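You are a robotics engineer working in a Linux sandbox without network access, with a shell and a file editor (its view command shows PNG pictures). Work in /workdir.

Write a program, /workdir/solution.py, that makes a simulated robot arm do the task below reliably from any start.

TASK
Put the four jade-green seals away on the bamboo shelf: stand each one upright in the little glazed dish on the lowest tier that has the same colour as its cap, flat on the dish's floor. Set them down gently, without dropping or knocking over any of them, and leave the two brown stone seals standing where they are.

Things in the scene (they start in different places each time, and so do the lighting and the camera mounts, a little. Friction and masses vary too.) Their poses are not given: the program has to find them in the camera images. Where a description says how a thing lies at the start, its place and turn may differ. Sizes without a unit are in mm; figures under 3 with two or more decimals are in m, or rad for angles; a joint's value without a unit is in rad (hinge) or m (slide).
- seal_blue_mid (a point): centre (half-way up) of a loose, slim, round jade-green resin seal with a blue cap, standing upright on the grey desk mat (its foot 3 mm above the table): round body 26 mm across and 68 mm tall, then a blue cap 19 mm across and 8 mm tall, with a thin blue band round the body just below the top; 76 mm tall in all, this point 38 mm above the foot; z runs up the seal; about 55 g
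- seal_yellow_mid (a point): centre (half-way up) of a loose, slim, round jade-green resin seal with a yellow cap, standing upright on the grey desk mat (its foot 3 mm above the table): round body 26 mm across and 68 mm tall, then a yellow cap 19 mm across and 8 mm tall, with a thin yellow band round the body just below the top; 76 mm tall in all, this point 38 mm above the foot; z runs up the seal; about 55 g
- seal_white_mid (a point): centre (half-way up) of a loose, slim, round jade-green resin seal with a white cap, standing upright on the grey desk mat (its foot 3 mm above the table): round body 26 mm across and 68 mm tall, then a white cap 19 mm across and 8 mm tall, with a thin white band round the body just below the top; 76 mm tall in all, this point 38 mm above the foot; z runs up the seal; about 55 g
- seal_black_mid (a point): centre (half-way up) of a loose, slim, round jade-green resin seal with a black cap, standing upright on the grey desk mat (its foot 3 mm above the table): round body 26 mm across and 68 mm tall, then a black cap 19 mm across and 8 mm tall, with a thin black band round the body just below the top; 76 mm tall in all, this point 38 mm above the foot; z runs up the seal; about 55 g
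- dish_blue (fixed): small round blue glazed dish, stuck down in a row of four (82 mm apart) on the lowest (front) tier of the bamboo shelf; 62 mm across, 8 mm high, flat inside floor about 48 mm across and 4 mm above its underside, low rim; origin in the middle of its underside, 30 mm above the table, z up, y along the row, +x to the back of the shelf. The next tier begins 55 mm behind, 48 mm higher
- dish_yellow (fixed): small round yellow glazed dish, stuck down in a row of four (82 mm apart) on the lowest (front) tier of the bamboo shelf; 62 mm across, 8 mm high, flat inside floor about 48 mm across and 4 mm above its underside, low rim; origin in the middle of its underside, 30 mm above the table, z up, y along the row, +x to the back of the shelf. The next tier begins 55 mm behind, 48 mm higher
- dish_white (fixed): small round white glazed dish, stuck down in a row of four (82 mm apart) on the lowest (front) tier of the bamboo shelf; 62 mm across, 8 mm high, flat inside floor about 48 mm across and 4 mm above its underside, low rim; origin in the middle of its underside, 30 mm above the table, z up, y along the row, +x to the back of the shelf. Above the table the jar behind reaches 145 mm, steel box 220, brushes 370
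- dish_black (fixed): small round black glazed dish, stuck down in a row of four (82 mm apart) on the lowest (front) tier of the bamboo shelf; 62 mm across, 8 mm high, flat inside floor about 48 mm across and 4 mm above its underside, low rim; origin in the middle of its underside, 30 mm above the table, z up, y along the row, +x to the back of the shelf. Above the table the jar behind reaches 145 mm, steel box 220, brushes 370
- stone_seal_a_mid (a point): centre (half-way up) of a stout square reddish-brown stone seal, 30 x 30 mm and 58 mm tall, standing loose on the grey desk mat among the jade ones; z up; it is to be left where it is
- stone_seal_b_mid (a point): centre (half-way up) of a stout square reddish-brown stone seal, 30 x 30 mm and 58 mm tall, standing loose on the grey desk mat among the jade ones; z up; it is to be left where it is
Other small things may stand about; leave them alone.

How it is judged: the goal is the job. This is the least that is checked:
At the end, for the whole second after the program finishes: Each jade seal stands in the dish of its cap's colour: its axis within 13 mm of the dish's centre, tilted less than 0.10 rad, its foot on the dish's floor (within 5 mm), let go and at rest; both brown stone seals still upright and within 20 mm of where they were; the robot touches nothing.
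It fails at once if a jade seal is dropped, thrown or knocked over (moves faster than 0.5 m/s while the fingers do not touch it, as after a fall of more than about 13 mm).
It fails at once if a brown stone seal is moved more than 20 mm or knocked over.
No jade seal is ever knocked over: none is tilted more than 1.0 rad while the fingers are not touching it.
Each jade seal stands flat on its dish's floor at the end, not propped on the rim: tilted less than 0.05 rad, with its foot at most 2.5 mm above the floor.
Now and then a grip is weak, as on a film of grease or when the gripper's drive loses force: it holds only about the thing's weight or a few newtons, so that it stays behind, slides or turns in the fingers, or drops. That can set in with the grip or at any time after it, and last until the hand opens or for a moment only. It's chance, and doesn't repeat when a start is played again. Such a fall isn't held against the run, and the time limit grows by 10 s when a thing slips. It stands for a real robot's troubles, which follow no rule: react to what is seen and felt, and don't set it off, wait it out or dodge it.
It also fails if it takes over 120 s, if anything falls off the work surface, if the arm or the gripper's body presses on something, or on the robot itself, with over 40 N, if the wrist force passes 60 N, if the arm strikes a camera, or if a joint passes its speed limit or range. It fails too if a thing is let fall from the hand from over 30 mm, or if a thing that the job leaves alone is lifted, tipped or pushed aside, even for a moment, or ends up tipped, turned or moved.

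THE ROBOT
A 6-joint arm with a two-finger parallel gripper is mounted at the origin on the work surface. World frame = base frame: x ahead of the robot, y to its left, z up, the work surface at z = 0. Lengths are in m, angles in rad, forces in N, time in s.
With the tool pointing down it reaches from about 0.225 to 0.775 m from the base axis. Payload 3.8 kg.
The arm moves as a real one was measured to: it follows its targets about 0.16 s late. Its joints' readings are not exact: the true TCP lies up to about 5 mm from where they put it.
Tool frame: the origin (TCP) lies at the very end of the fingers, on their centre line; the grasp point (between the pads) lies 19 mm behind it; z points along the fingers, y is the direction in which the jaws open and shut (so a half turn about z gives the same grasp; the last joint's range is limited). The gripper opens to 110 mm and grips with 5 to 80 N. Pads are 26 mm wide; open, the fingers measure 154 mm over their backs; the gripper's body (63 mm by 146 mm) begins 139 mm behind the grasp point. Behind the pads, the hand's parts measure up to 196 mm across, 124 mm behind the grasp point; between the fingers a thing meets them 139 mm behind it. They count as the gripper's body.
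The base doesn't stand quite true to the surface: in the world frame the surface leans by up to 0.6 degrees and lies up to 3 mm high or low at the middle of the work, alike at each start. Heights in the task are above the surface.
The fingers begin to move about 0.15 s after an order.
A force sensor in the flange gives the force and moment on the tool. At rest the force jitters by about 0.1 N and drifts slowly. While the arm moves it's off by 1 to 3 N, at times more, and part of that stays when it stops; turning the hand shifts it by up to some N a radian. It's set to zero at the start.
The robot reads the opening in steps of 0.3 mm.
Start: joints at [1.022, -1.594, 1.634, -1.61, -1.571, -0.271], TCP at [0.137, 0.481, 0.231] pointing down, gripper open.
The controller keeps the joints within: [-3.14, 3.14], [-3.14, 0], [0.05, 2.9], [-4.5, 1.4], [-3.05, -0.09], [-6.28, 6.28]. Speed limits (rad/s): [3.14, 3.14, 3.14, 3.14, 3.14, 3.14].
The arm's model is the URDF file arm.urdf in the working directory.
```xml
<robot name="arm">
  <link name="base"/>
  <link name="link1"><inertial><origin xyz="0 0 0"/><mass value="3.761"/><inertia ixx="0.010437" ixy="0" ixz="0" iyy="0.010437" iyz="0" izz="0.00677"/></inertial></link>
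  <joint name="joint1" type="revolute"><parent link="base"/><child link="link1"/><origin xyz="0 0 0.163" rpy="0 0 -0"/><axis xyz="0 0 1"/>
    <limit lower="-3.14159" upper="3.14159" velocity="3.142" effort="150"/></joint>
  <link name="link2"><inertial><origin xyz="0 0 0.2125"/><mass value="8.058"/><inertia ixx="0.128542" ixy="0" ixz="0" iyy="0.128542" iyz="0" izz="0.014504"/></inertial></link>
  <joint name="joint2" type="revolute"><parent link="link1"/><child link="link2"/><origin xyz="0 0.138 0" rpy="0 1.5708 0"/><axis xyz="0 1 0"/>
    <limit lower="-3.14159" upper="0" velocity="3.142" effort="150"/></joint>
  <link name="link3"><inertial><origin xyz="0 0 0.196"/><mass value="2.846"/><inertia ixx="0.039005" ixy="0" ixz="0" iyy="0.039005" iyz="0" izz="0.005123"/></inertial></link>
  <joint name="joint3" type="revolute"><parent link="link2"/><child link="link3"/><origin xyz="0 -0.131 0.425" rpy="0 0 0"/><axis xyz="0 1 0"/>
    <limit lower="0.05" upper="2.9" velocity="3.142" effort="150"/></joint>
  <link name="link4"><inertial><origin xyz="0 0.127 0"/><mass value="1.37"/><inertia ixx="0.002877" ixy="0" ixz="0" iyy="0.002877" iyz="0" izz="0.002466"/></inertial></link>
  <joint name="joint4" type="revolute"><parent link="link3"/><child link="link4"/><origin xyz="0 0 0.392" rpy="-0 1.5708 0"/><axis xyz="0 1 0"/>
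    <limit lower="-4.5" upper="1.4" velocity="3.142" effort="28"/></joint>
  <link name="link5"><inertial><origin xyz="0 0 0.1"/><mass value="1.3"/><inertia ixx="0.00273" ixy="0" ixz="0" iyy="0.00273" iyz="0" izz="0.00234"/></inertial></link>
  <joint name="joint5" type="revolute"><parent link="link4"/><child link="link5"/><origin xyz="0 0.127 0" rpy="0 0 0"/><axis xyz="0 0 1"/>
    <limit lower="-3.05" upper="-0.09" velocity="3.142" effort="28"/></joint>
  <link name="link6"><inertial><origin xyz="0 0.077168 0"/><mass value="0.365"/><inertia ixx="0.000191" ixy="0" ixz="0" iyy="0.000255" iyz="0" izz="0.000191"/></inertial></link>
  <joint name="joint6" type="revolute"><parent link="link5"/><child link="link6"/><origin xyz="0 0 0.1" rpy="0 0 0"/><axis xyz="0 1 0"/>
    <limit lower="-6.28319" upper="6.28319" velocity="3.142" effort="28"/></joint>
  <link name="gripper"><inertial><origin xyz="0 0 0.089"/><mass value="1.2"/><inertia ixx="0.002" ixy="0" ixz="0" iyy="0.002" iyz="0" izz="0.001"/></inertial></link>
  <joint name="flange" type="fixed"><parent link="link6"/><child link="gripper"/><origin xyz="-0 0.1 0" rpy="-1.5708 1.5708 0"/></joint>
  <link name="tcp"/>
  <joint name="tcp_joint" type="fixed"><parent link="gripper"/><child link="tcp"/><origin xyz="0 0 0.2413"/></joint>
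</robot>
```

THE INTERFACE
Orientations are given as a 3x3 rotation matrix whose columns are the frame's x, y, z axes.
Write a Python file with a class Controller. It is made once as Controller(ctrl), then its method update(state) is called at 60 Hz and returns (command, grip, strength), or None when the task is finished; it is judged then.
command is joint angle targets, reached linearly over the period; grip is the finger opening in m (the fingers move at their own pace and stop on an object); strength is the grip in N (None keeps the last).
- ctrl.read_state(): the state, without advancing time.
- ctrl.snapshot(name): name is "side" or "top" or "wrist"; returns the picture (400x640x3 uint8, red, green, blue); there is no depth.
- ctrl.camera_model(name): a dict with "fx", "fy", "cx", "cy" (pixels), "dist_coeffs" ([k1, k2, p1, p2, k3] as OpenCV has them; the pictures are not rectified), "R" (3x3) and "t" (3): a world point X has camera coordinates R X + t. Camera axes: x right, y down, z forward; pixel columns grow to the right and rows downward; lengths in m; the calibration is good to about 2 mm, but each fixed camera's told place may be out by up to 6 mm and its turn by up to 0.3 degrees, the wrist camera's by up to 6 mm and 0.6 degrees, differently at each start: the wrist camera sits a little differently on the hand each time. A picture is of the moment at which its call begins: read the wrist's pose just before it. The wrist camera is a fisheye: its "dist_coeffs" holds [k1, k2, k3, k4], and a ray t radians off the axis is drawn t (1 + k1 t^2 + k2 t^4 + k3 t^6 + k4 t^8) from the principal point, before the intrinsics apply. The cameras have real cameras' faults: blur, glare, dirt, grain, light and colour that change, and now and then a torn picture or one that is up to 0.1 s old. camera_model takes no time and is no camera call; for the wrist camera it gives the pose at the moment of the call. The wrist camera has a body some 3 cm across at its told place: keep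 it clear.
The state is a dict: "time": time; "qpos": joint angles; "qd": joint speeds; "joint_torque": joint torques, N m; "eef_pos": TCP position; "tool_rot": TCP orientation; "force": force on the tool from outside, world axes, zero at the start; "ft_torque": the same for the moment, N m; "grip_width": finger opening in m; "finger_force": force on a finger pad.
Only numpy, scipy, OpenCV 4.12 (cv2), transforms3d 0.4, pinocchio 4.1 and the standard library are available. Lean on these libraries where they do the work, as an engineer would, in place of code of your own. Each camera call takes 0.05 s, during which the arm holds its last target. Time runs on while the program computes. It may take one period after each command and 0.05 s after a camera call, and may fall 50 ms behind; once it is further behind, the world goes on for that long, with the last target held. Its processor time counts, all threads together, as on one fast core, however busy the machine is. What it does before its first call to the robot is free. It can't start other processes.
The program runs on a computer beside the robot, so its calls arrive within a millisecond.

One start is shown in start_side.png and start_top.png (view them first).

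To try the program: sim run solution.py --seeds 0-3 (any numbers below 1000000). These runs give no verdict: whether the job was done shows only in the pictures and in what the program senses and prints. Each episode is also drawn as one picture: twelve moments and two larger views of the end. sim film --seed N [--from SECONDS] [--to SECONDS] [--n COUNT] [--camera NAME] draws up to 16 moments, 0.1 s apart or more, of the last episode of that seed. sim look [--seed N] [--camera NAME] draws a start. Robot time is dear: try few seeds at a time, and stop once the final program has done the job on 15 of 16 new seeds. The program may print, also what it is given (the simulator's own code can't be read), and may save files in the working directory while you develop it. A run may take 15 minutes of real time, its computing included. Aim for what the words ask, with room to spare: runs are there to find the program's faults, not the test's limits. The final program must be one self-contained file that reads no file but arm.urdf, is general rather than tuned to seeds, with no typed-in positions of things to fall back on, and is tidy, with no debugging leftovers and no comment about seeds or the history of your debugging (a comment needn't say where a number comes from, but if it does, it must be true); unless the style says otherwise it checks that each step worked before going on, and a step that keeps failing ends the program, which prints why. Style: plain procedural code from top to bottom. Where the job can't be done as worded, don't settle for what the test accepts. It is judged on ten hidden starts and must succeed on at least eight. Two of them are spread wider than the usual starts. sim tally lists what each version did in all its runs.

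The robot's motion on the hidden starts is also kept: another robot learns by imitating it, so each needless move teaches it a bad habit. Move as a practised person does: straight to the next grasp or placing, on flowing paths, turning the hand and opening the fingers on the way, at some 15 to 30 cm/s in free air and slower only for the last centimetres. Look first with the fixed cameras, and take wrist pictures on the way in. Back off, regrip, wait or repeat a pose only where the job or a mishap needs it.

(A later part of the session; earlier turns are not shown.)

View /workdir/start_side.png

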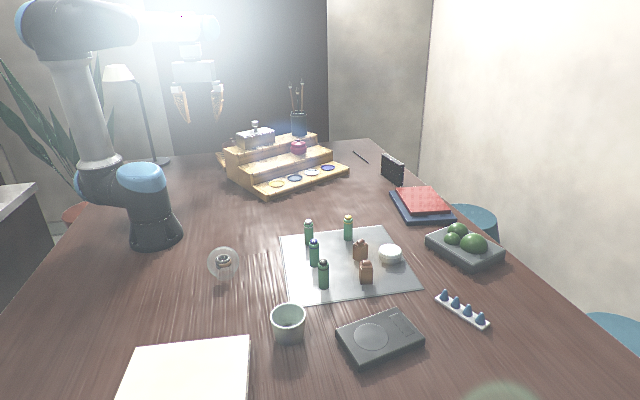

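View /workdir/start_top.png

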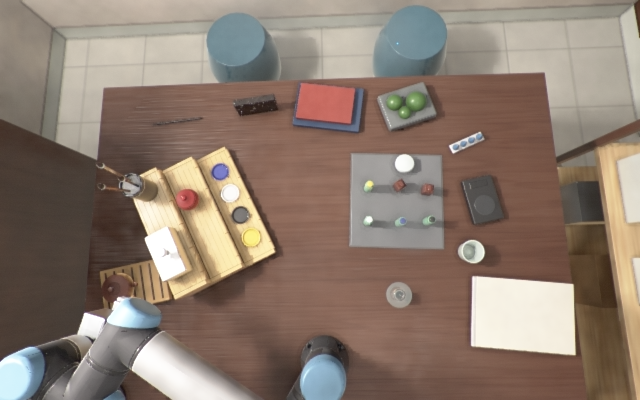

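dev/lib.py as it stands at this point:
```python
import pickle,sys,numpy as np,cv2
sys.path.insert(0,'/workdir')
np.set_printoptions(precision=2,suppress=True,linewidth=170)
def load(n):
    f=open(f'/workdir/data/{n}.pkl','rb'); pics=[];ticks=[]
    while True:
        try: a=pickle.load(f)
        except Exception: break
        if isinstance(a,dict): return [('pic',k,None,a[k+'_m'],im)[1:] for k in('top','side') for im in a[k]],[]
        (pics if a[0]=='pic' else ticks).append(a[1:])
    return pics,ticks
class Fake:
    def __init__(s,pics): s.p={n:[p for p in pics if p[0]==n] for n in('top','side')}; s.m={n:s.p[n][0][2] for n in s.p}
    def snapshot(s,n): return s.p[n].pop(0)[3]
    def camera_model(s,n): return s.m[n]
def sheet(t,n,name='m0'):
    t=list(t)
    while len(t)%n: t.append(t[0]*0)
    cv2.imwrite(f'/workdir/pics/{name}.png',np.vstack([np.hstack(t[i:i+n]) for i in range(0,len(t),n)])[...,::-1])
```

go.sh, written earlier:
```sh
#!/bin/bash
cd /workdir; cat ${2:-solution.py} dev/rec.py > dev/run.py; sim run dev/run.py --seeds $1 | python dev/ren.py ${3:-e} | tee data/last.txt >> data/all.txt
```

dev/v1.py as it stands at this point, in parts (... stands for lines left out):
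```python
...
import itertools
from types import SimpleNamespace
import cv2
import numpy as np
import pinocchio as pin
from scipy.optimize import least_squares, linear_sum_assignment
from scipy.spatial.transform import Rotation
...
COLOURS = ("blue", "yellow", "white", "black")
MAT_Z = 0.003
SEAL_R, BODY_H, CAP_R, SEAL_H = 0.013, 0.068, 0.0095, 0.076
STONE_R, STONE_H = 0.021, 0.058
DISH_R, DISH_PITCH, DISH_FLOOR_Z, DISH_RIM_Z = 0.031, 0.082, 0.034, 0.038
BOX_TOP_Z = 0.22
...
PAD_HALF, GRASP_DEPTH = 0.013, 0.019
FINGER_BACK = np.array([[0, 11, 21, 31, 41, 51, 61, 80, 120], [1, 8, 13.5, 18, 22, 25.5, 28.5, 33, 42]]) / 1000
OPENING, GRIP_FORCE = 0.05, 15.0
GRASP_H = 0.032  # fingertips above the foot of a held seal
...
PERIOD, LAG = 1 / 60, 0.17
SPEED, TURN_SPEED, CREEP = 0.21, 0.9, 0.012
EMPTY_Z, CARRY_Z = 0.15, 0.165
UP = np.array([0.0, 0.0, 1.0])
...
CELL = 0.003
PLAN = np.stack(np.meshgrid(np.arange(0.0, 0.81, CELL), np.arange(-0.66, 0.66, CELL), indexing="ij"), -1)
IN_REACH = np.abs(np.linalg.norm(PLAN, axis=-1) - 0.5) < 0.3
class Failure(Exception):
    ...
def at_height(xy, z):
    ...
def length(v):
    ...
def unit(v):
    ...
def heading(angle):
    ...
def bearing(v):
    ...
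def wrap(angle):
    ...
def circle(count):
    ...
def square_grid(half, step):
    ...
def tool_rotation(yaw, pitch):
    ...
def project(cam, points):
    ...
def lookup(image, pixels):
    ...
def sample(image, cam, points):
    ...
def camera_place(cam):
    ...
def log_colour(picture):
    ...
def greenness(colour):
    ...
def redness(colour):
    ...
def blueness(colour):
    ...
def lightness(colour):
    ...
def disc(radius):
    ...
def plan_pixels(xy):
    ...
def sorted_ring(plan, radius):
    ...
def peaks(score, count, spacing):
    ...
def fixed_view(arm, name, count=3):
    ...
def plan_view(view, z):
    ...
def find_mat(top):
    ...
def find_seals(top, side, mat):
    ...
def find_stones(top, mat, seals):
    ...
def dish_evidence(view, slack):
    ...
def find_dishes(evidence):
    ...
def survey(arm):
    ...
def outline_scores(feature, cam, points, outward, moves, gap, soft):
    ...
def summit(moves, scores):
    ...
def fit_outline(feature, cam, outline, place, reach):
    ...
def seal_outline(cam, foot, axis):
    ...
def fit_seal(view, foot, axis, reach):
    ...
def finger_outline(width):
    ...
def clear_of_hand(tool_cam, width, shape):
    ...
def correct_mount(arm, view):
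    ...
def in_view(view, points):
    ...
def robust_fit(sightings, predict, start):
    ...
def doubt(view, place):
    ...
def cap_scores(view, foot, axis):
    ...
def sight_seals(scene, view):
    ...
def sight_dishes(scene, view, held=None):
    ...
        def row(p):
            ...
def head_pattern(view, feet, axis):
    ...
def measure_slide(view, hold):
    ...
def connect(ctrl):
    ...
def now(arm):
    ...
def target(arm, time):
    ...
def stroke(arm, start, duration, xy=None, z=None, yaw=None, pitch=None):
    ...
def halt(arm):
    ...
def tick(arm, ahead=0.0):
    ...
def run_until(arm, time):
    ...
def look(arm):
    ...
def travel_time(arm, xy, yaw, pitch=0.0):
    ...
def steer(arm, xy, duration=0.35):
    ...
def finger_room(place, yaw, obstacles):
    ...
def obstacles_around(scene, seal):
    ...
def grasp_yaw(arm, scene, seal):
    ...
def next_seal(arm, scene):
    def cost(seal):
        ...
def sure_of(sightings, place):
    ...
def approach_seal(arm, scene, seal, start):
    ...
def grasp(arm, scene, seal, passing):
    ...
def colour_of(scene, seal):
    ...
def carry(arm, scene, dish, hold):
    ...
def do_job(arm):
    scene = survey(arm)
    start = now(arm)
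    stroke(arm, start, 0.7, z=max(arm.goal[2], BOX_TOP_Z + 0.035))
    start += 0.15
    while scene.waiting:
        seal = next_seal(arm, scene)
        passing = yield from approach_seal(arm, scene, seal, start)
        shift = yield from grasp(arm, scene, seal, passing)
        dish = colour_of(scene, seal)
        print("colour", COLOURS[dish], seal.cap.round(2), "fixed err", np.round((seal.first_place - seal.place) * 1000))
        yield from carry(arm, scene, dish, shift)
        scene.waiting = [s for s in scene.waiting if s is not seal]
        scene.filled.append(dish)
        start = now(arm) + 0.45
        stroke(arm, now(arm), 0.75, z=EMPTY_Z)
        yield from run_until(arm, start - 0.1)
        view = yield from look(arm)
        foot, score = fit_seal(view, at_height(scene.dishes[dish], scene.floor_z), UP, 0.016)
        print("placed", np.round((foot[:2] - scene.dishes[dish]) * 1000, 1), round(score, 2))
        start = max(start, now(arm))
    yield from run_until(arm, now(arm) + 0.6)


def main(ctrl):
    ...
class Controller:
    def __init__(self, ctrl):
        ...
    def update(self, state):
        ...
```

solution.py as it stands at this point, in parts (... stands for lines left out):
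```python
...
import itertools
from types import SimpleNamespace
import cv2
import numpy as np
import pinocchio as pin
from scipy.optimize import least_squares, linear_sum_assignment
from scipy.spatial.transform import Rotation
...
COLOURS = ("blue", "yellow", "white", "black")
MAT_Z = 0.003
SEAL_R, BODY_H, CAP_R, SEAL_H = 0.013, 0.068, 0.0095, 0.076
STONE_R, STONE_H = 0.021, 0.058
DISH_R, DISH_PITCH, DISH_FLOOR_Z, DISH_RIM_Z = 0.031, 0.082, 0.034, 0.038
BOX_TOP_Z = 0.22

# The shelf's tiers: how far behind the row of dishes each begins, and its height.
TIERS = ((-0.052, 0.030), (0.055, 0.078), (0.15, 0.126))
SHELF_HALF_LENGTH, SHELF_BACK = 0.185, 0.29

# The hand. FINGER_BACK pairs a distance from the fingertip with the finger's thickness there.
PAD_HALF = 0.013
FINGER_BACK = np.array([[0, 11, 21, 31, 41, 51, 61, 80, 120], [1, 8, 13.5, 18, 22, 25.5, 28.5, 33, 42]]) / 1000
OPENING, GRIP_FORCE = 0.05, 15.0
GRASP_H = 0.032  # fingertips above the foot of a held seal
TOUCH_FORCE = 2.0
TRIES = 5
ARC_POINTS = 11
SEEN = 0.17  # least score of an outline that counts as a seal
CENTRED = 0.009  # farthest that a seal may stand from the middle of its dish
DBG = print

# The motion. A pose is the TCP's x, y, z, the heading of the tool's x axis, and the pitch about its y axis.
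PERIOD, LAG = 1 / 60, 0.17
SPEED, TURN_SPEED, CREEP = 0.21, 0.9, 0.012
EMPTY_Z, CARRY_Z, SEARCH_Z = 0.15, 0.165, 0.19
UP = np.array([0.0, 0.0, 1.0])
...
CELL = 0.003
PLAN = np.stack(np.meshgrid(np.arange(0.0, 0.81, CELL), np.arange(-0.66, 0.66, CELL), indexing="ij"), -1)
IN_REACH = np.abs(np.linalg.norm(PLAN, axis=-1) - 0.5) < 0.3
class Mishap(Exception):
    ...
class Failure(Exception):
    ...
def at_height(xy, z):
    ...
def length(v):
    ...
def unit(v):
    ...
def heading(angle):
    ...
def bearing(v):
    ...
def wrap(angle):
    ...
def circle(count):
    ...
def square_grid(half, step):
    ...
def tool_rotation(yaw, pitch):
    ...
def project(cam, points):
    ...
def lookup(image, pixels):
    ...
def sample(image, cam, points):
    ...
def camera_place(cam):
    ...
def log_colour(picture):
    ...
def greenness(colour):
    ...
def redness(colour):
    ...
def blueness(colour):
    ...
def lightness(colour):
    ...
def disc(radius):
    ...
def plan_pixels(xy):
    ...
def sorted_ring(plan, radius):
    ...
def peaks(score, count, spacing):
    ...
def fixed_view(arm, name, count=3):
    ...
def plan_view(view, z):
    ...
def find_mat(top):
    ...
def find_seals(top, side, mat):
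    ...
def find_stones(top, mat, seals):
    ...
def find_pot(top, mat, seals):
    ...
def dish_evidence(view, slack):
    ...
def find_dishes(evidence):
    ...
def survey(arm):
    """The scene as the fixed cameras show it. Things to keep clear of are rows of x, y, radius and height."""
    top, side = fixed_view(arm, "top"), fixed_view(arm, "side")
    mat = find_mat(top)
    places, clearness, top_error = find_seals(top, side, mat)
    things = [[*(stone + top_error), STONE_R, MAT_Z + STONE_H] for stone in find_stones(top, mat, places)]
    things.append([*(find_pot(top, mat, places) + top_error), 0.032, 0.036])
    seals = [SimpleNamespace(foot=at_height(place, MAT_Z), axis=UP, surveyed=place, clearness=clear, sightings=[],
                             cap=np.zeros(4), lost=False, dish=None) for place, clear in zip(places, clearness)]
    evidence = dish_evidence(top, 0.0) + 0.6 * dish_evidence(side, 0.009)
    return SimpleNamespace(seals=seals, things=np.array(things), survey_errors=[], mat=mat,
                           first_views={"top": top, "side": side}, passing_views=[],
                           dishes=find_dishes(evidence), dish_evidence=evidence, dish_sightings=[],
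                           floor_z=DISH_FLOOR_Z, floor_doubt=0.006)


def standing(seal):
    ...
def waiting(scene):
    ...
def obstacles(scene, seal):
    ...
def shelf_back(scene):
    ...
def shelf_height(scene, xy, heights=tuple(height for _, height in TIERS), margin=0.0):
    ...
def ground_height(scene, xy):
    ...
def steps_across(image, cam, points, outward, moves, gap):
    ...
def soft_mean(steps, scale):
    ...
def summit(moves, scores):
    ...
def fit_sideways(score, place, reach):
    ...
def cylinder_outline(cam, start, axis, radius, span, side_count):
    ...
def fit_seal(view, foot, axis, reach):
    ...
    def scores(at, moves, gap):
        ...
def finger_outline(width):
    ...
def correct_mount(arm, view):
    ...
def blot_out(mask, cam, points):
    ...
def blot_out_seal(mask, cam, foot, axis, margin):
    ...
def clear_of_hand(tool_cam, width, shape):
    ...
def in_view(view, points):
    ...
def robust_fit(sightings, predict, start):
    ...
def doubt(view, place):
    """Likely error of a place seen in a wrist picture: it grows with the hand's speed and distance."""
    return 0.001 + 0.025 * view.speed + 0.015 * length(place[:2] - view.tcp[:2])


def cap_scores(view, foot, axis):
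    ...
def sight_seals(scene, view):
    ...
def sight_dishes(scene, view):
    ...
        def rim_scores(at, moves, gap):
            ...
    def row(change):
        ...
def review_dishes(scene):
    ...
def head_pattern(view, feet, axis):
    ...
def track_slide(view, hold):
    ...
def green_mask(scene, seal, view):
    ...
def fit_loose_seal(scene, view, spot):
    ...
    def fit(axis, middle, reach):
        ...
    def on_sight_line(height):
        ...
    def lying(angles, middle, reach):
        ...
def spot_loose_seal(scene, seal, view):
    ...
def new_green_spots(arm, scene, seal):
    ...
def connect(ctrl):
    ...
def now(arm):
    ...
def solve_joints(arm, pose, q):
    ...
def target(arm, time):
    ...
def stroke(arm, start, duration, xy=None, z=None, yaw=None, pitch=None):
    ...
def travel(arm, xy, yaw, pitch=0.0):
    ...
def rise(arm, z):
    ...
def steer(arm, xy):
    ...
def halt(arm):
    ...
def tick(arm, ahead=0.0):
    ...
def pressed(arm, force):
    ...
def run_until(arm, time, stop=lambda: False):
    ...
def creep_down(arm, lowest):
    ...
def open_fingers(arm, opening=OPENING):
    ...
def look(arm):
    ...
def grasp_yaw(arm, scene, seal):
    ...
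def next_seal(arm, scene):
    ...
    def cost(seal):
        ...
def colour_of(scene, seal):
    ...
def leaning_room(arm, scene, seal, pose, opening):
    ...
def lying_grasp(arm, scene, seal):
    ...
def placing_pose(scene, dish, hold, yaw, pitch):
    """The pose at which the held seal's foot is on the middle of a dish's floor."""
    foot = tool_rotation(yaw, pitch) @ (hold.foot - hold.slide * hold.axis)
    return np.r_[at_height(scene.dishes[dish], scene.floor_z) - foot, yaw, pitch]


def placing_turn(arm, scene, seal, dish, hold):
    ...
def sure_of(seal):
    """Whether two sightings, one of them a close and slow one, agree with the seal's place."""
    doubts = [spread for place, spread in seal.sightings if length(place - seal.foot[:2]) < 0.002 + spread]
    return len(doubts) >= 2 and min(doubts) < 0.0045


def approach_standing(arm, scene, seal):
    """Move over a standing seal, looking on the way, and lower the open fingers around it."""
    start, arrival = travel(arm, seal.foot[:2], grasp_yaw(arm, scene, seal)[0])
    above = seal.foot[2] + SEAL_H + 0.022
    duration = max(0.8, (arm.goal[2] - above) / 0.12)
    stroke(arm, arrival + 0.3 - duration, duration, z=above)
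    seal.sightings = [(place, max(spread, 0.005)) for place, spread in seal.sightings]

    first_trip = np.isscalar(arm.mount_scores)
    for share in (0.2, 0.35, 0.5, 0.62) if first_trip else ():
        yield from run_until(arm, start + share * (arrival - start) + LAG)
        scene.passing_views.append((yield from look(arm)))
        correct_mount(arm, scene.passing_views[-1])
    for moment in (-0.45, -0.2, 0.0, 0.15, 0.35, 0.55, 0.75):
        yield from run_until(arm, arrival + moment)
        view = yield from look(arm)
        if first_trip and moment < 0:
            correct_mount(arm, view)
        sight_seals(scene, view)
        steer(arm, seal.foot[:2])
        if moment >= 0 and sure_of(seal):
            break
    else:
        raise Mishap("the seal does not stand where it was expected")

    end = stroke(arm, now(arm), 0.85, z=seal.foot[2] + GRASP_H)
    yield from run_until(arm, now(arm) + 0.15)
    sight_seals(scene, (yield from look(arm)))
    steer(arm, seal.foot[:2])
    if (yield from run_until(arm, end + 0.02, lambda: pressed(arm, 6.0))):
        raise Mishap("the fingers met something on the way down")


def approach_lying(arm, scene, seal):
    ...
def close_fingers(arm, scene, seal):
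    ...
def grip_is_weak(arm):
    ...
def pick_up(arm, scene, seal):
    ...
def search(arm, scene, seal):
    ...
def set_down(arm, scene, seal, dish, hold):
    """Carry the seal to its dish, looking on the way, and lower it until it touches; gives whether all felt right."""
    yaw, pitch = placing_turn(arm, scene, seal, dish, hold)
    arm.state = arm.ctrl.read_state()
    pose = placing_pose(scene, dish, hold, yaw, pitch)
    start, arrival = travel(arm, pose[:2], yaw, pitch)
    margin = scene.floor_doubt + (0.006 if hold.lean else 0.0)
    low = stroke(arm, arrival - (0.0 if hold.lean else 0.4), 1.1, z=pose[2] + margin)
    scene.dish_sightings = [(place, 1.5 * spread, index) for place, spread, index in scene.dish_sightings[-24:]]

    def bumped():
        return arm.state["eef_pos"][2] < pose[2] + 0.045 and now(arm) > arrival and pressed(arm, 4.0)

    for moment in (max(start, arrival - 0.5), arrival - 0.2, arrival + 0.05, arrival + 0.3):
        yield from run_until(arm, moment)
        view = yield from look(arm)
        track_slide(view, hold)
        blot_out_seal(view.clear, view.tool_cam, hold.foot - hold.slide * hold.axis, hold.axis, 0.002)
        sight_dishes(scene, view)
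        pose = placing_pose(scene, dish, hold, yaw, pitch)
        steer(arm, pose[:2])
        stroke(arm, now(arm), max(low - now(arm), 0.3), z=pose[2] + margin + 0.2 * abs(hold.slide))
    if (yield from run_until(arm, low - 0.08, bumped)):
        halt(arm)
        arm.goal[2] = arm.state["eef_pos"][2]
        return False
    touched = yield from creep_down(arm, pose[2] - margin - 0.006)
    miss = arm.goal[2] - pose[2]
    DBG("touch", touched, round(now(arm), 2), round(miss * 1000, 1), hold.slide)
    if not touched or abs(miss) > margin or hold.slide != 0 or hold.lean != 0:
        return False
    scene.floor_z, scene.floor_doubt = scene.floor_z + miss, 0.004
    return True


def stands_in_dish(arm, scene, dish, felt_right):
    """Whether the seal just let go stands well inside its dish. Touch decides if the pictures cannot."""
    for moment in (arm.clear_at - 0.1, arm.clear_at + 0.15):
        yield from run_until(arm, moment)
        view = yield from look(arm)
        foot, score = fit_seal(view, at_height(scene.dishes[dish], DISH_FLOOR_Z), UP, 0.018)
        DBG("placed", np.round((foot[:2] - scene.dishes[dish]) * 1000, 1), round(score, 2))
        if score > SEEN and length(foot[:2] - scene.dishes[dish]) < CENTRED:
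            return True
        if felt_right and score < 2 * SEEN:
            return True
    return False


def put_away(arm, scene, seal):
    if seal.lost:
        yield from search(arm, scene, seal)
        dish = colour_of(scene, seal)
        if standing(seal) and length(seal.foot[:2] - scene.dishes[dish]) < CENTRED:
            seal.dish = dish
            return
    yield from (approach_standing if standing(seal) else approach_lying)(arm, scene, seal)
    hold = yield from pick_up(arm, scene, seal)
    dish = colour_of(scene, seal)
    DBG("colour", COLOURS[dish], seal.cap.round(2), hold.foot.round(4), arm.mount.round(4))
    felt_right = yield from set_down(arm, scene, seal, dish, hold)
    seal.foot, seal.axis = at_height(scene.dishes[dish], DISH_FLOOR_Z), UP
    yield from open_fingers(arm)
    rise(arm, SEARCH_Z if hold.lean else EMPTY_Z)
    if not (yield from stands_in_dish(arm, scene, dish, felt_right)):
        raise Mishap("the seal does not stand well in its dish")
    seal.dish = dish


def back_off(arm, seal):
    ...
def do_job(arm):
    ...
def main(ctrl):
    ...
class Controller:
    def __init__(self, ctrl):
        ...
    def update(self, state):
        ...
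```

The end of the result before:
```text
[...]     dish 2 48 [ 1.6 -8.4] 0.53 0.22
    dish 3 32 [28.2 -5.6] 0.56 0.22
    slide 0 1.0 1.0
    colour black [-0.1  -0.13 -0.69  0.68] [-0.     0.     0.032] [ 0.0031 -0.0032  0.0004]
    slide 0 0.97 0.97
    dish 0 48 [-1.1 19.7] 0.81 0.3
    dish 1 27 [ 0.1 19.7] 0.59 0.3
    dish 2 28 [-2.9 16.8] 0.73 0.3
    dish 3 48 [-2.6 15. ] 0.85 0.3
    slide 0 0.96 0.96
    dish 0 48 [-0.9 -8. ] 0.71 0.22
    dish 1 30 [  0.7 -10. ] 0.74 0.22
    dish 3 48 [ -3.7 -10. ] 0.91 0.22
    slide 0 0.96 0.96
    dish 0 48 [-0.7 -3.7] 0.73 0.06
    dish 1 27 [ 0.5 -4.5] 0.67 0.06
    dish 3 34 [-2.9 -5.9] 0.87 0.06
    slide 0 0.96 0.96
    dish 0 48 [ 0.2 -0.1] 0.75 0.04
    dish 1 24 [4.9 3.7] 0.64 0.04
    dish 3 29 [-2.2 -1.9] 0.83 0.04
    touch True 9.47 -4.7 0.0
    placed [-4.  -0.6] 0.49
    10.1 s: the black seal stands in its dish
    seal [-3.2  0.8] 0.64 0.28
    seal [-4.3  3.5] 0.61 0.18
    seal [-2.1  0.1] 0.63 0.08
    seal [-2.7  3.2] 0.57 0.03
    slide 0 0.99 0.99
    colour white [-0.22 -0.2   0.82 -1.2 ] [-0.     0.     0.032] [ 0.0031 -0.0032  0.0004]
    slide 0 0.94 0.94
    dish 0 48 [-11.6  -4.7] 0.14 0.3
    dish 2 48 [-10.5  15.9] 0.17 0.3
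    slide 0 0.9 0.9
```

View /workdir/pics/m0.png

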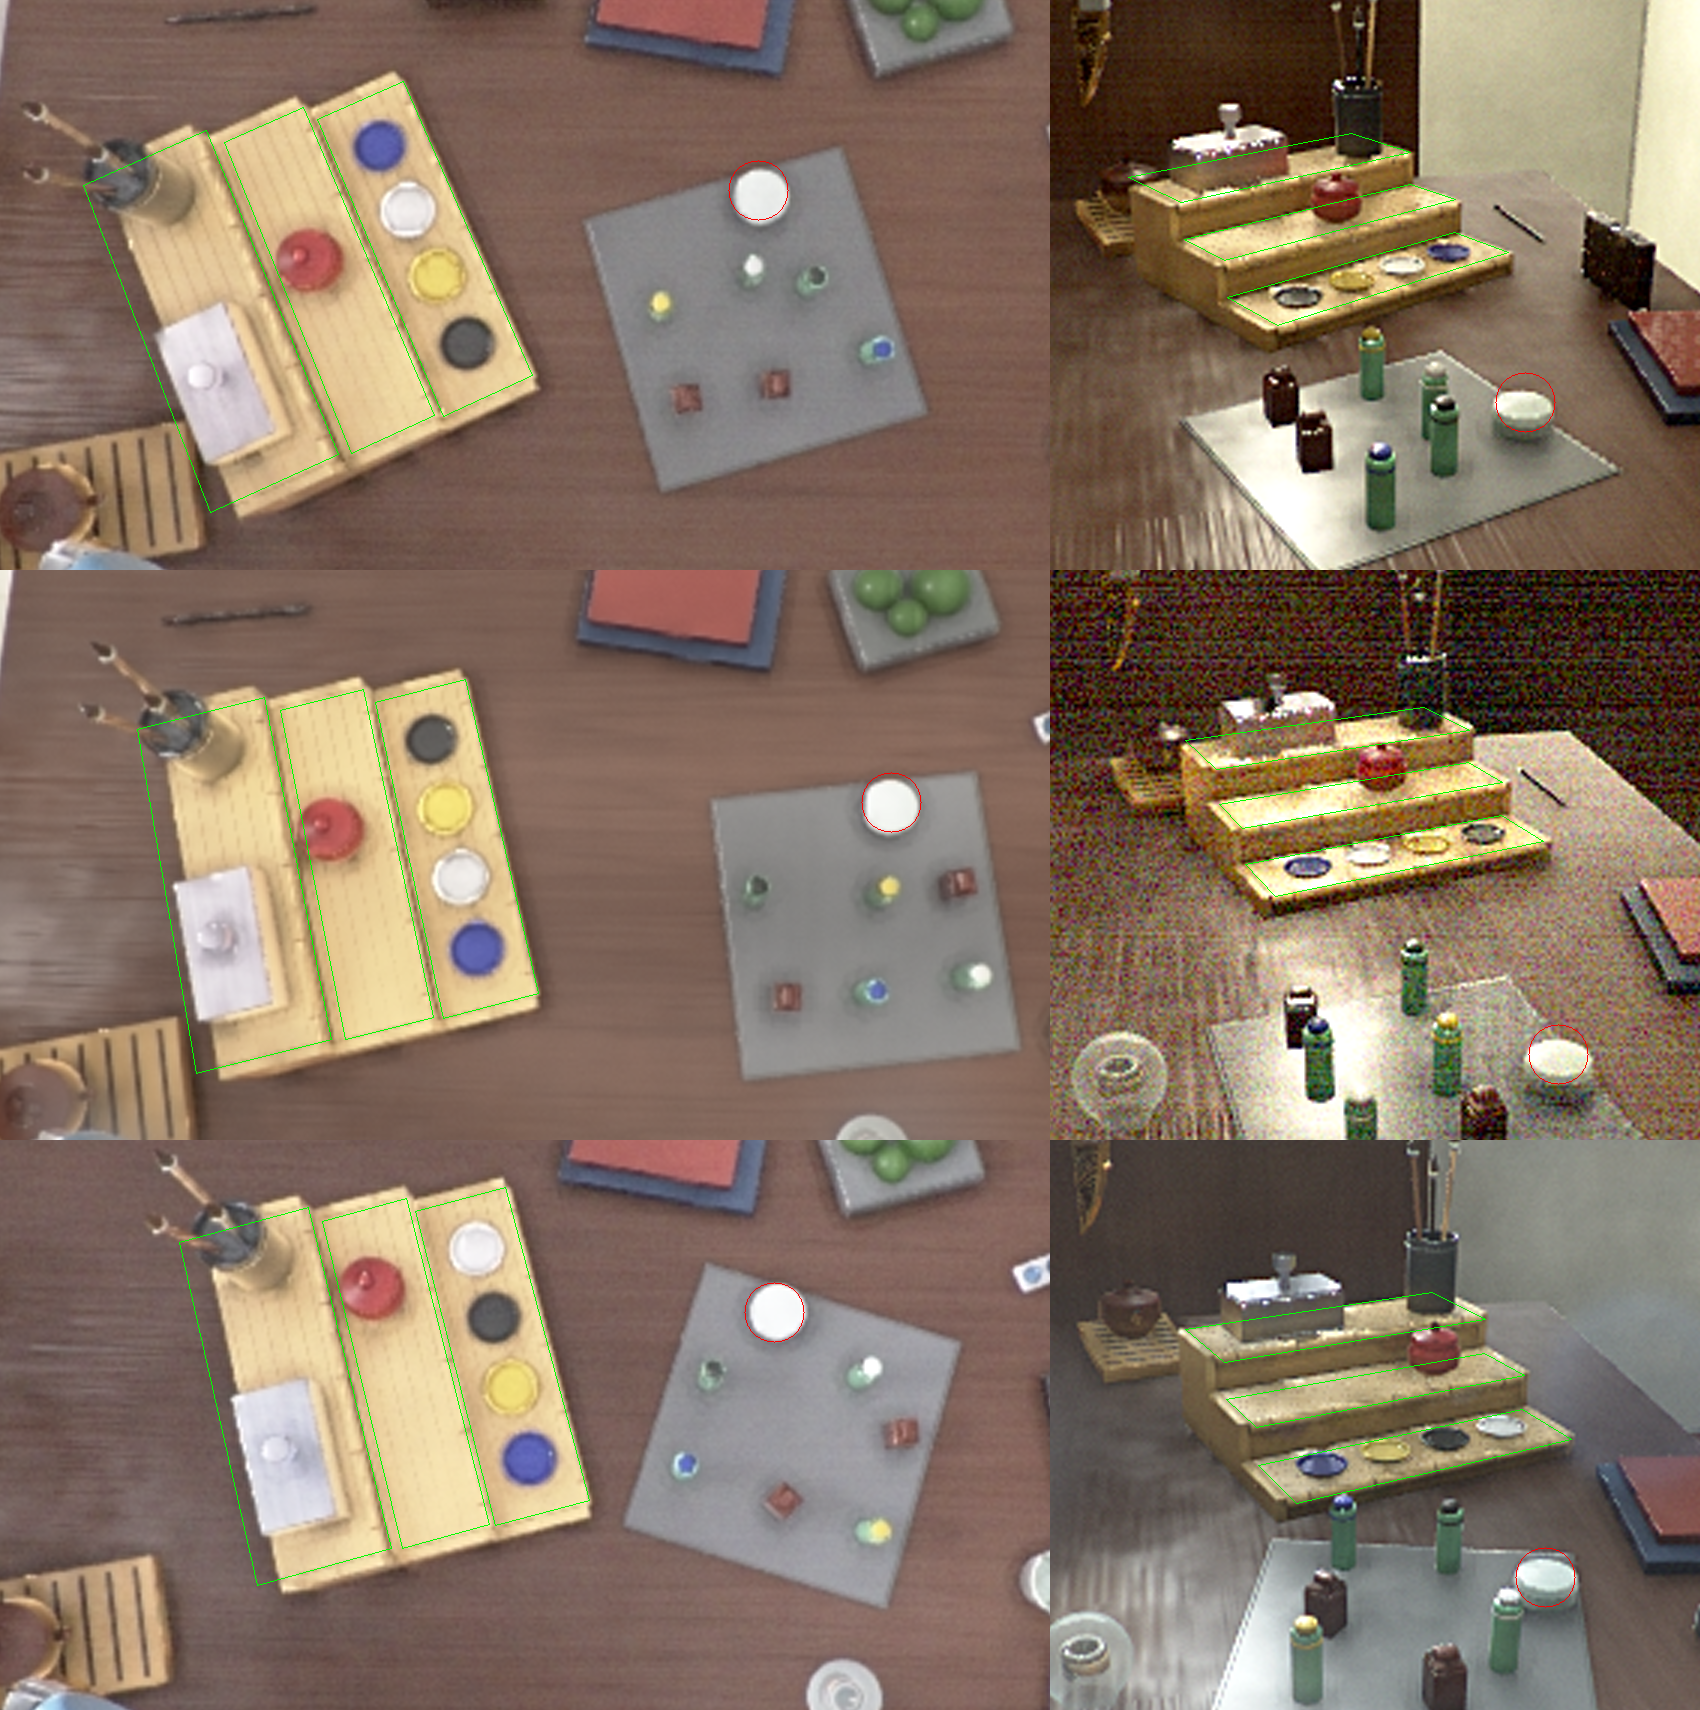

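```bash
cd /workdir; python - <<'E'
s=open('/workdir/solution.py').read()
def rep(a,b):
    global s
    assert a in s,a
    s=s.replace(a,b)
rep("(0.15, 0.126)","(0.16, 0.126)");rep("0.185, 0.29","0.195, 0.27")
rep(''', dish_sightings=[],
                           floor_z=DISH_FLOOR_Z, floor_doubt=0.006)''',", dish_sightings=[])")
rep("at_height(scene.dishes[dish], scene.floor_z)","at_height(scene.dishes[dish], DISH_FLOOR_Z)")
rep("margin = scene.floor_doubt + (0.006 if hold.lean else 0.0)","margin = 0.011 if hold.lean else 0.005")
a=s.index("    if not touched or abs(miss)");b=s.index("def stands_in_dish")
s=s[:a]+"    return touched and abs(miss) < 0.003 and abs(hold.slide) < 0.002 and not hold.lean\n\n\n"+s[b:]
rep("0.001 + 0.025 * view.speed","0.001 + 0.045 * view.speed"); rep("min(doubts) < 0.0045","min(doubts) < 0.005")
rep("max(spread, 0.005)","max(spread, 0.006)")
rep("(max(start, arrival - 0.5), arrival - 0.2, arrival + 0.05, arrival + 0.3)","(arrival - 0.4, arrival - 0.1, arrival + 0.1, arrival + 0.3)")
rep("start, arrival = travel(arm, pose[:2], yaw, pitch)","_, arrival = travel(arm, pose[:2], yaw, pitch)")
rep("UP, 0.018)\n        DBG(\"placed\"","UP, 0.016)\n        DBG(\"placed\"")
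rep("SEEN = 0.17","SEEN = 0.2")
open('/workdir/solution.py','w').write(s)
E
cat > dev/drop.py <<'E'

_C0=Controller
class Controller:
    def __init__(s,ctrl):
        s.c=_C0(ctrl); r=np.random.default_rng(); s.which={int(r.integers(1,3)),4}; s.r=r; s.n=0; s.g=1; s.t=None
    def update(s,st):
        r=s.c.update(st)
        if r is None: return r
        if r[1]==0 and s.g>0:
            s.n+=1; s.t=None
            if s.n in s.which and st['tool_rot'][2,2]<-.99: s.t=st['time']+s.r.uniform(0.9,2.3); print('TEST DROP at',round(s.t,2))
        s.g=r[1]
        if s.t and s.t<st['time']<s.t+0.2: return r[0],0.03,r[2]
        return r
E
cat solution.py dev/drop.py > dev/sd.py; dev/go.sh 7,8,12 dev/sd.py d; grep -v -E "^    (seal|dish|slide -?[01] )" data/last.txt
```

```text
seed 7: ran (37.53 s, 0.73 s of it while the program computed)
  peaks (forces smoothed over 0.04 s; joint_speed as a share of its limit): {'wrist_N': 21.04, 'joint_speed': 0.35}
  printed:
    TEST DROP at 7.14
    colour white [-0.32  0.07  0.32 -0.77] [-0.     0.     0.032] [ 0.0026  0.0021 -0.0032]
    touch True 7.56 7.3 0.0
    placed [ 0.8 -0.6] 0.31
    8.2 s: the white seal stands in its dish
    colour black [-0.17 -0.12 -0.69  0.63] [0.    0.    0.032] [ 0.0026  0.0021 -0.0032]
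    touch True 14.88 0.7 0.0
    placed [ 0.6 -0.3] 0.5
    15.5 s: the black seal stands in its dish
    colour blue [ 1.17 -1.17 -1.17 -1.  ] [0.    0.    0.032] [ 0.0026  0.0021 -0.0032]
    touch True 22.96 0.9 0.0
    placed [-0.1 -0.4] 0.4
    23.6 s: the blue seal stands in its dish
    TEST DROP at 29.19
    colour yellow [-0.94  0.94 -0.67 -0.94] [0.    0.    0.032] [ 0.0026  0.0021 -0.0032]
    29.6 s: the seal slipped out of the fingers
    loose [0.501 0.042 0.013] 0.0 0.29 0.52 75.0 0.47
    loose [ 0.414 -0.021  0.013] 0.003 0.07 0.25 81.0 0.19
    loose [0.501 0.042 0.013] 0.0 0.28 0.55 75.0 0.48
    loose [ 0.417 -0.021  0.013] 0.003 0.04 0.24 78.0 0.17
    lying grasp 0.015 [ 0.502  0.047  0.003 -1.833 -0.2  ] 0.05
    ground True 1.3136744069479103
    colour yellow [-0.94  0.94 -0.67 -0.94] [ 0.041   0.     -0.0008] [ 0.0026  0.0021 -0.0032]
    leaning place [-1. -1. -1. -1. -1. -1.]
    Stopped: there is no room to stand a fallen seal in its dish
seed 8: ran (9.83 s, 0.48 s of it while the program computed)
  peaks (forces smoothed over 0.04 s; joint_speed as a share of its limit): {'wrist_N': 2.17, 'joint_speed': 0.29}
  printed:
    TEST DROP at 6.34
    colour white [-0.09 -0.08  0.33 -0.52] [0.    0.    0.032] [ 0.0037  0.0032 -0.0044]
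    slide 14 0.27 0.13
    6.8 s: the seal slipped out of the fingers
    loose [0.522 0.222 0.013] 0.0 0.45 0.5 51.0 0.49
    loose [0.366 0.174 0.013] 0.03 0.23 0.24 -60.0 0.16
    loose [0.522 0.225 0.013] 0.0 0.43 0.47 51.0 0.47
    loose [ 0.774 -0.003  0.013] 0.0 0.01 0.02 84.0 0.02
    lying grasp -0.029999999999999985 [ 0.534  0.241  0.005 -2.251 -0.4  ] 0.05
    Stopped: a fallen seal lies where the fingers cannot get around it
seed 12: ran (45.65 s, 1.08 s of it while the program computed)
  peaks (forces smoothed over 0.04 s; joint_speed as a share of its limit): {'wrist_N': 9.78, 'joint_speed': 0.46}
  printed:
    colour black [-0.13 -0.13 -0.78  0.77] [0.    0.    0.032] [ 0.0014  0.0011 -0.0008]
    touch True 7.75 0.9 0.0
    placed [-0.7 -0.9] 0.62
    8.4 s: the black seal stands in its dish
    TEST DROP at 12.67
    colour blue [ 0.96 -0.96 -0.96 -0.96] [0.    0.    0.032] [ 0.0014  0.0011 -0.0008]
    13.1 s: the seal slipped out of the fingers
    loose [0.654 0.135 0.013] 0.0 0.48 0.46 -135.0 0.43
    loose [ 0.765 -0.117  0.013] 0.0 0.11 0.17 162.0 0.14
    loose [0.654 0.138 0.013] 0.0 0.49 0.46 -138.0 0.42
    loose [ 0.765 -0.117  0.013] 0.0 0.11 0.17 159.0 0.12
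    17.6 s: the fingers did not close on the seal
    loose [0.651 0.135 0.013] 0.0 0.49 0.52 45.0 0.45
    loose [ 0.762 -0.117  0.013] 0.0 0.14 0.2 174.0 0.15
    loose [0.651 0.135 0.013] 0.0 0.49 0.48 45.0 0.45
    loose [0.672 0.261 0.013] 0.03 0.07 0.29 -75.0 0.19
    loose [0.651 0.135 0.013] 0.0 0.48 0.49 45.0 0.45
    loose [0.657 0.255 0.013] 0.03 0.06 0.3 -72.0 0.16
    loose [0.651 0.135 0.013] 0.0 0.5 0.51 45.0 0.45
    loose [ 0.762 -0.117  0.013] 0.0 0.13 0.23 171.0 0.07
    lying grasp 0.015 [ 0.661  0.145  0.005 -2.356 -0.4  ] 0.05
    ground True 1.1541478906016718
    colour blue [ 1.02 -1.18 -0.95 -1.24] [0.0393 0.     0.0096] [ 0.0014  0.0011 -0.0008]
    leaning place [ 0.015  0.015 -1.     0.015 -1.    -1.   ]
    touch True 26.83 8.6 0.0
    placed [1.2 4.8] 0.37
    27.6 s: the blue seal stands in its dish
    colour yellow [-1.63  1.63 -1.63 -1.63] [0.    0.    0.032] [ 0.0014  0.0011 -0.0008]
    touch True 34.6 1.1 0.0
    placed [-3.3 -1.5] 0.54
    35.2 s: the yellow seal stands in its dish
    colour white [-0.15 -0.11  0.51 -0.79] [0.    0.    0.032] [ 0.0014  0.0011 -0.0008]
    touch True 43.2 1.1 0.0
    placed [-1.3 -0.3] 0.49
    43.9 s: the white seal stands in its dish
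seed 7 drawn, picture: /workdir/pics/film_43_7.png
seed 8 drawn, picture: /workdir/pics/film_43_8.png
seed 12 drawn, picture: /workdir/pics/film_43_12.png
3 run
```

```bash
cd /workdir; cat > dev/w2.py <<'E'
from lib import *
t=[]
for arg in sys.argv[1:]:
    n,*ts=arg.split(':'); pics,_=load(n); w=[p for p in pics if p[0]=='wrist']
    for x in ts:
        _,st,m,im=min(w,key=lambda p:abs(p[1]['time']-float(x))); im=im.copy()
        cv2.putText(im,n+' %.2f'%st['time'],(5,20),0,.6,(255,255,0),2); t.append(im)
sheet(t,3)
E
python dev/w2.py d7:31:36 d8:9 d12:15:19:25:25.5:26.5:27.5
```

View /workdir/pics/m0.png

```bash
cd /workdir; sim film --seed 12 --from 20 --to 28.5 --n 12 --camera side
```

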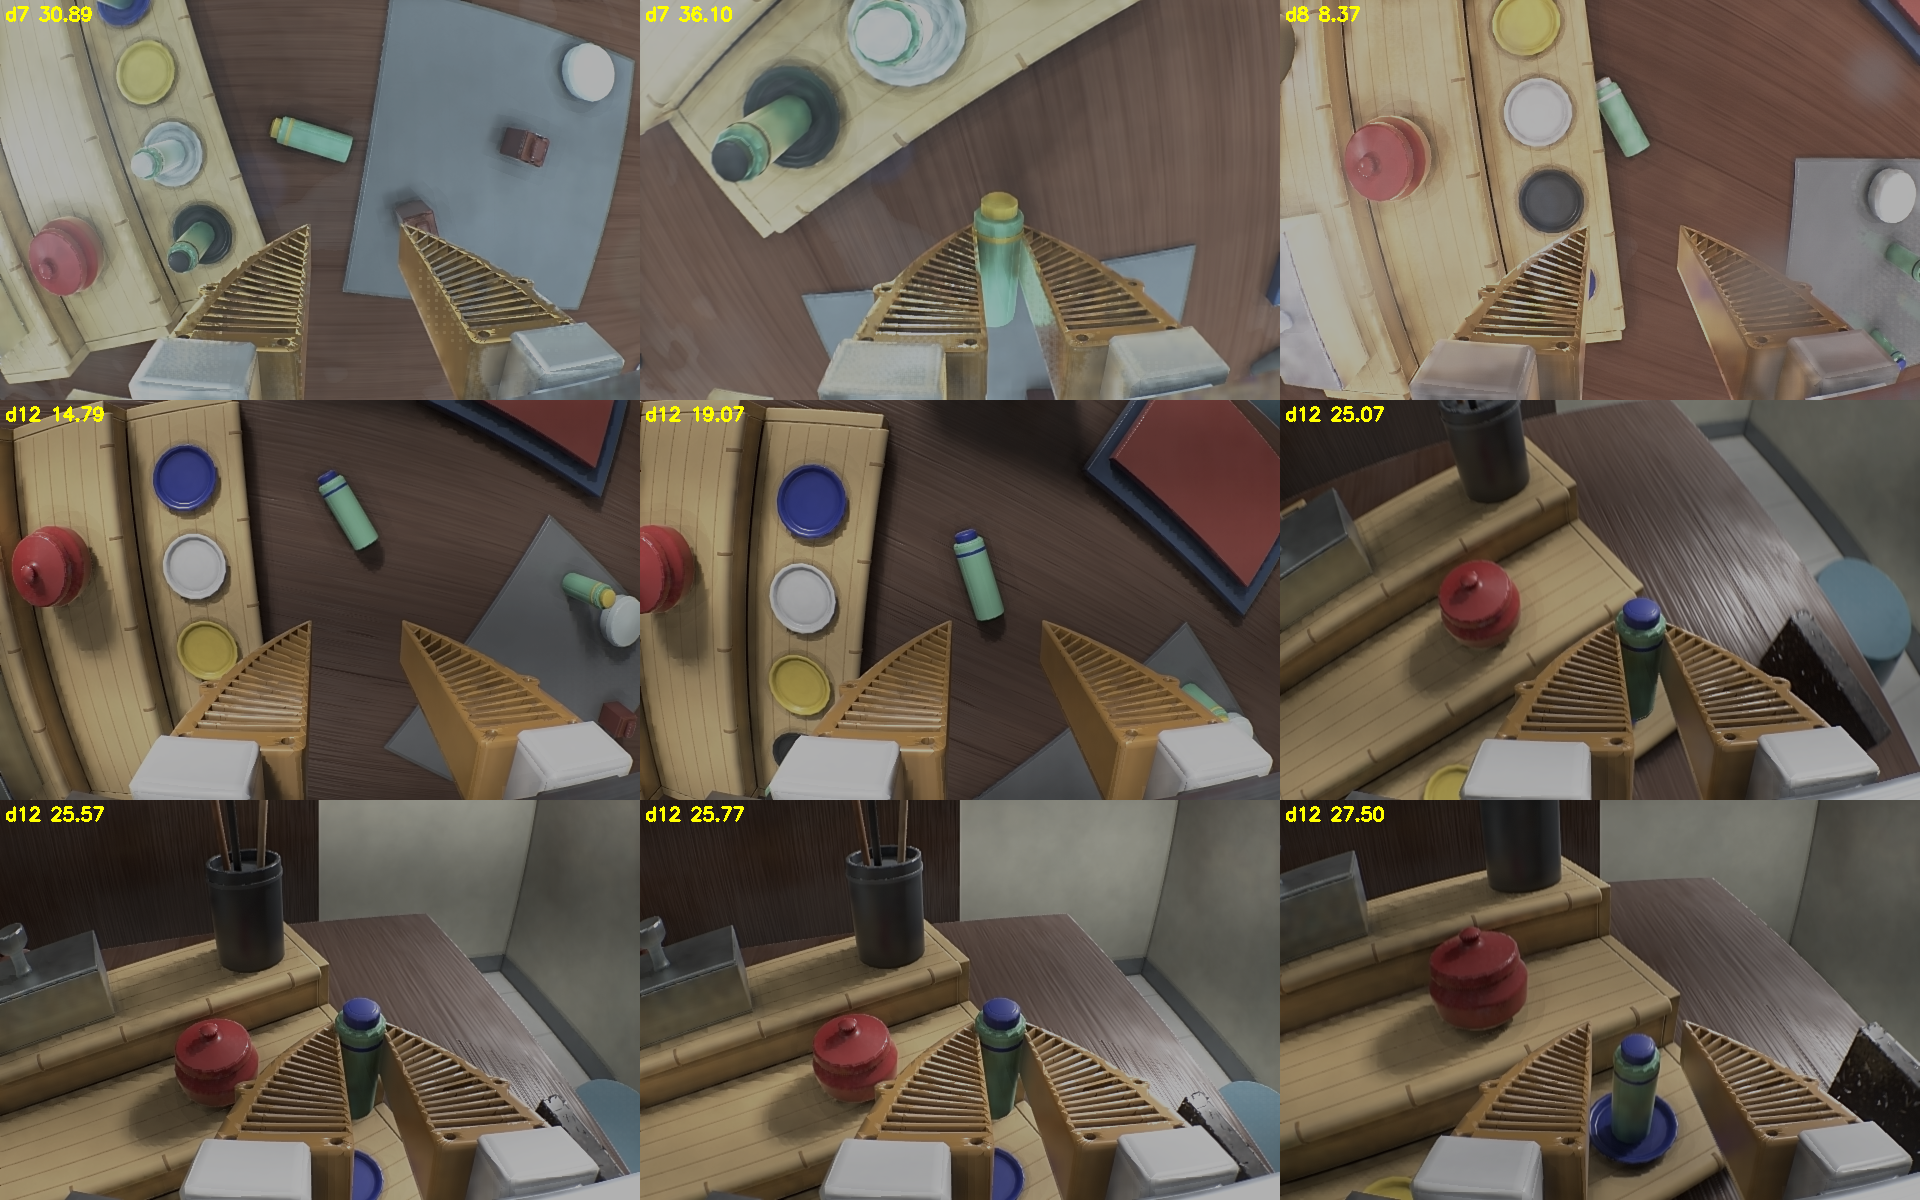

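```text
picture: /workdir/pics/part_0_12.png
```

View /workdir/pics/part_0_12.png

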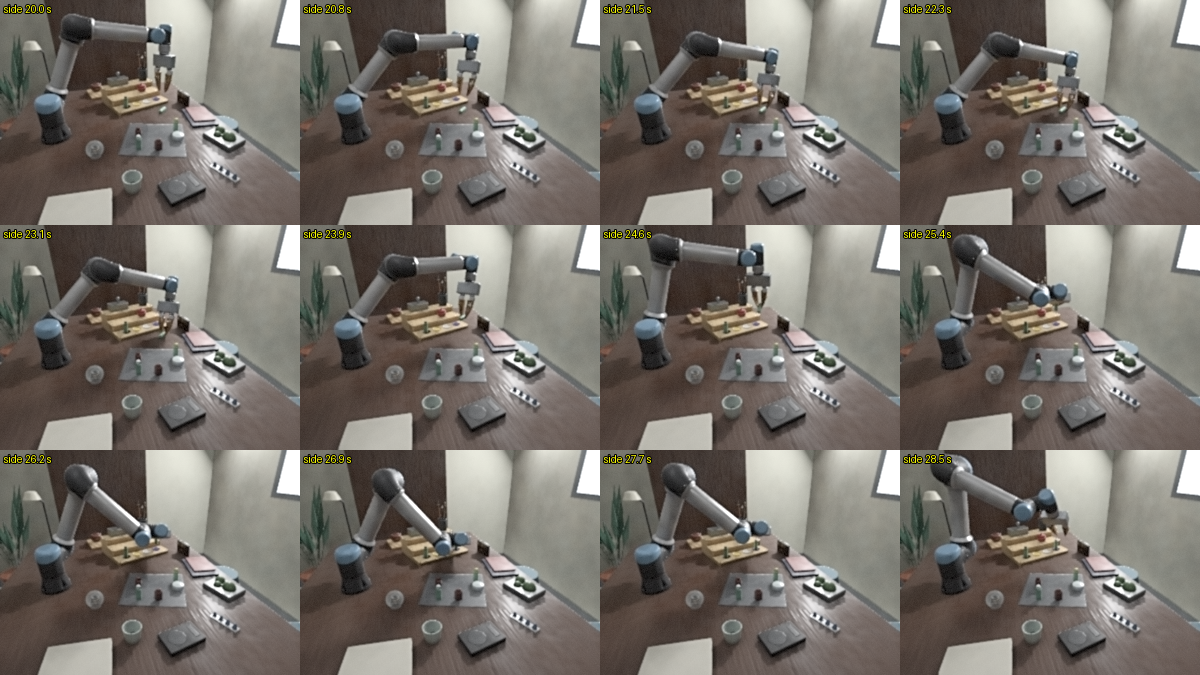

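```bash
cd /workdir; cat > dev/t7.py <<'E'
from lib import *
import solution as S
from solution import *
S.DBG=lambda *a:0
out=[]
for n,t,spot in (('d7',31,(.501,.042)),('d8',9,(.522,.225)),('d12',19,(.651,.135))):
    pics,ticks=load(n); sc=survey(SimpleNamespace(ctrl=Fake(pics)))
    _,st,m,im=min([p for p in pics if p[0]=='wrist'],key=lambda p:abs(p[1]['time']-t))
    v=SimpleNamespace(colour=log_colour(im),cam=m)
    ang={'d7':75,'d8':51,'d12':45}[n]; ax=at_height(heading(np.radians(ang)),0.)
    foot,s=fit_seal(v,np.r_[spot,.013]-ax*.034,ax,.022)
    H,W=np.meshgrid(np.arange(-.01,.09,.0001),np.arange(-.02,.02,.0001))
    r=sample(im,m,foot+H[...,None]*ax+W[...,None]*np.cross(ax,UP)+UP*np.sqrt(np.clip(.013**2-W**2,0,1))[...,None]*((H>0)&(H<.068))[...,None]); r[::4,::100]=255; out.append(r)
sheet(out,1)
class C:
    def read_state(s): return ticks[0][0]
arm=connect(C())
for n in ('s0','s6','s9','s10','s14','s17'):
    sc=survey(SimpleNamespace(ctrl=Fake(load(n)[0]))); seal=sc.seals[0]; seal.foot=np.r_[seal.foot[:2],.013]
    for lean in (.6,.4,.2):
        o=[]
        for d in np.argsort(length(sc.dishes)):
            hold=SimpleNamespace(foot=.04*np.array([np.cos(lean),0,np.sin(lean)]),axis=np.zeros(3),slide=0)
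            inward=bearing(sc.dishes[d])-np.pi; front=inward+wrap(bearing(-shelf_back(sc))-inward)
            o.append(''.join('#' if (r:=leaning_room(arm,sc,seal,placing_pose(sc,d,hold,front+tn,np.pi/2-lean),.05))>.005 else '-' if r==-1 else 'x' for tn in np.arange(-1.2,1.3,.3)))
        print(n,lean,o)
E
python dev/t7.py
```

View /workdir/pics/m0.png

```text
s0 0.6 ['--#######', '--######-', '#######--', '######---']
s0 0.4 ['--#######', '--######-', '--####---', '--###----']
s0 0.2 ['---------', '---------', '---------', '---------']
s6 0.6 ['---######', '--#######', '#######--', '######---']
s6 0.4 ['---######', '--######-', '--#####--', '--####---']
s6 0.2 ['---------', '---------', '---------', '---------']
s9 0.6 ['--#######', '-########', '#######--', '######---']
s9 0.4 ['--#######', '--######-', '-#####---', '--###----']
s9 0.2 ['---------', '---------', '---------', '---------']
s10 0.6 ['--#######', '-#######-', '######---', '#####----']
s10 0.4 ['--#######', '-######--', '-#####---', '--###----']
s10 0.2 ['---------', '---------', '---------', '---------']
s14 0.6 ['-########', '#######--', '######---', '#####----']
s14 0.4 ['-########', '-######--', '-####----', '-####----']
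s14 0.2 ['---------', '---------', '---------', '---------']
s17 0.6 ['---######', '--#######', '#######--', '######---']
s17 0.4 ['---######', '--#######', '--#####--', '--####---']
s17 0.2 ['---------', '---------', '---------', '---------']
```

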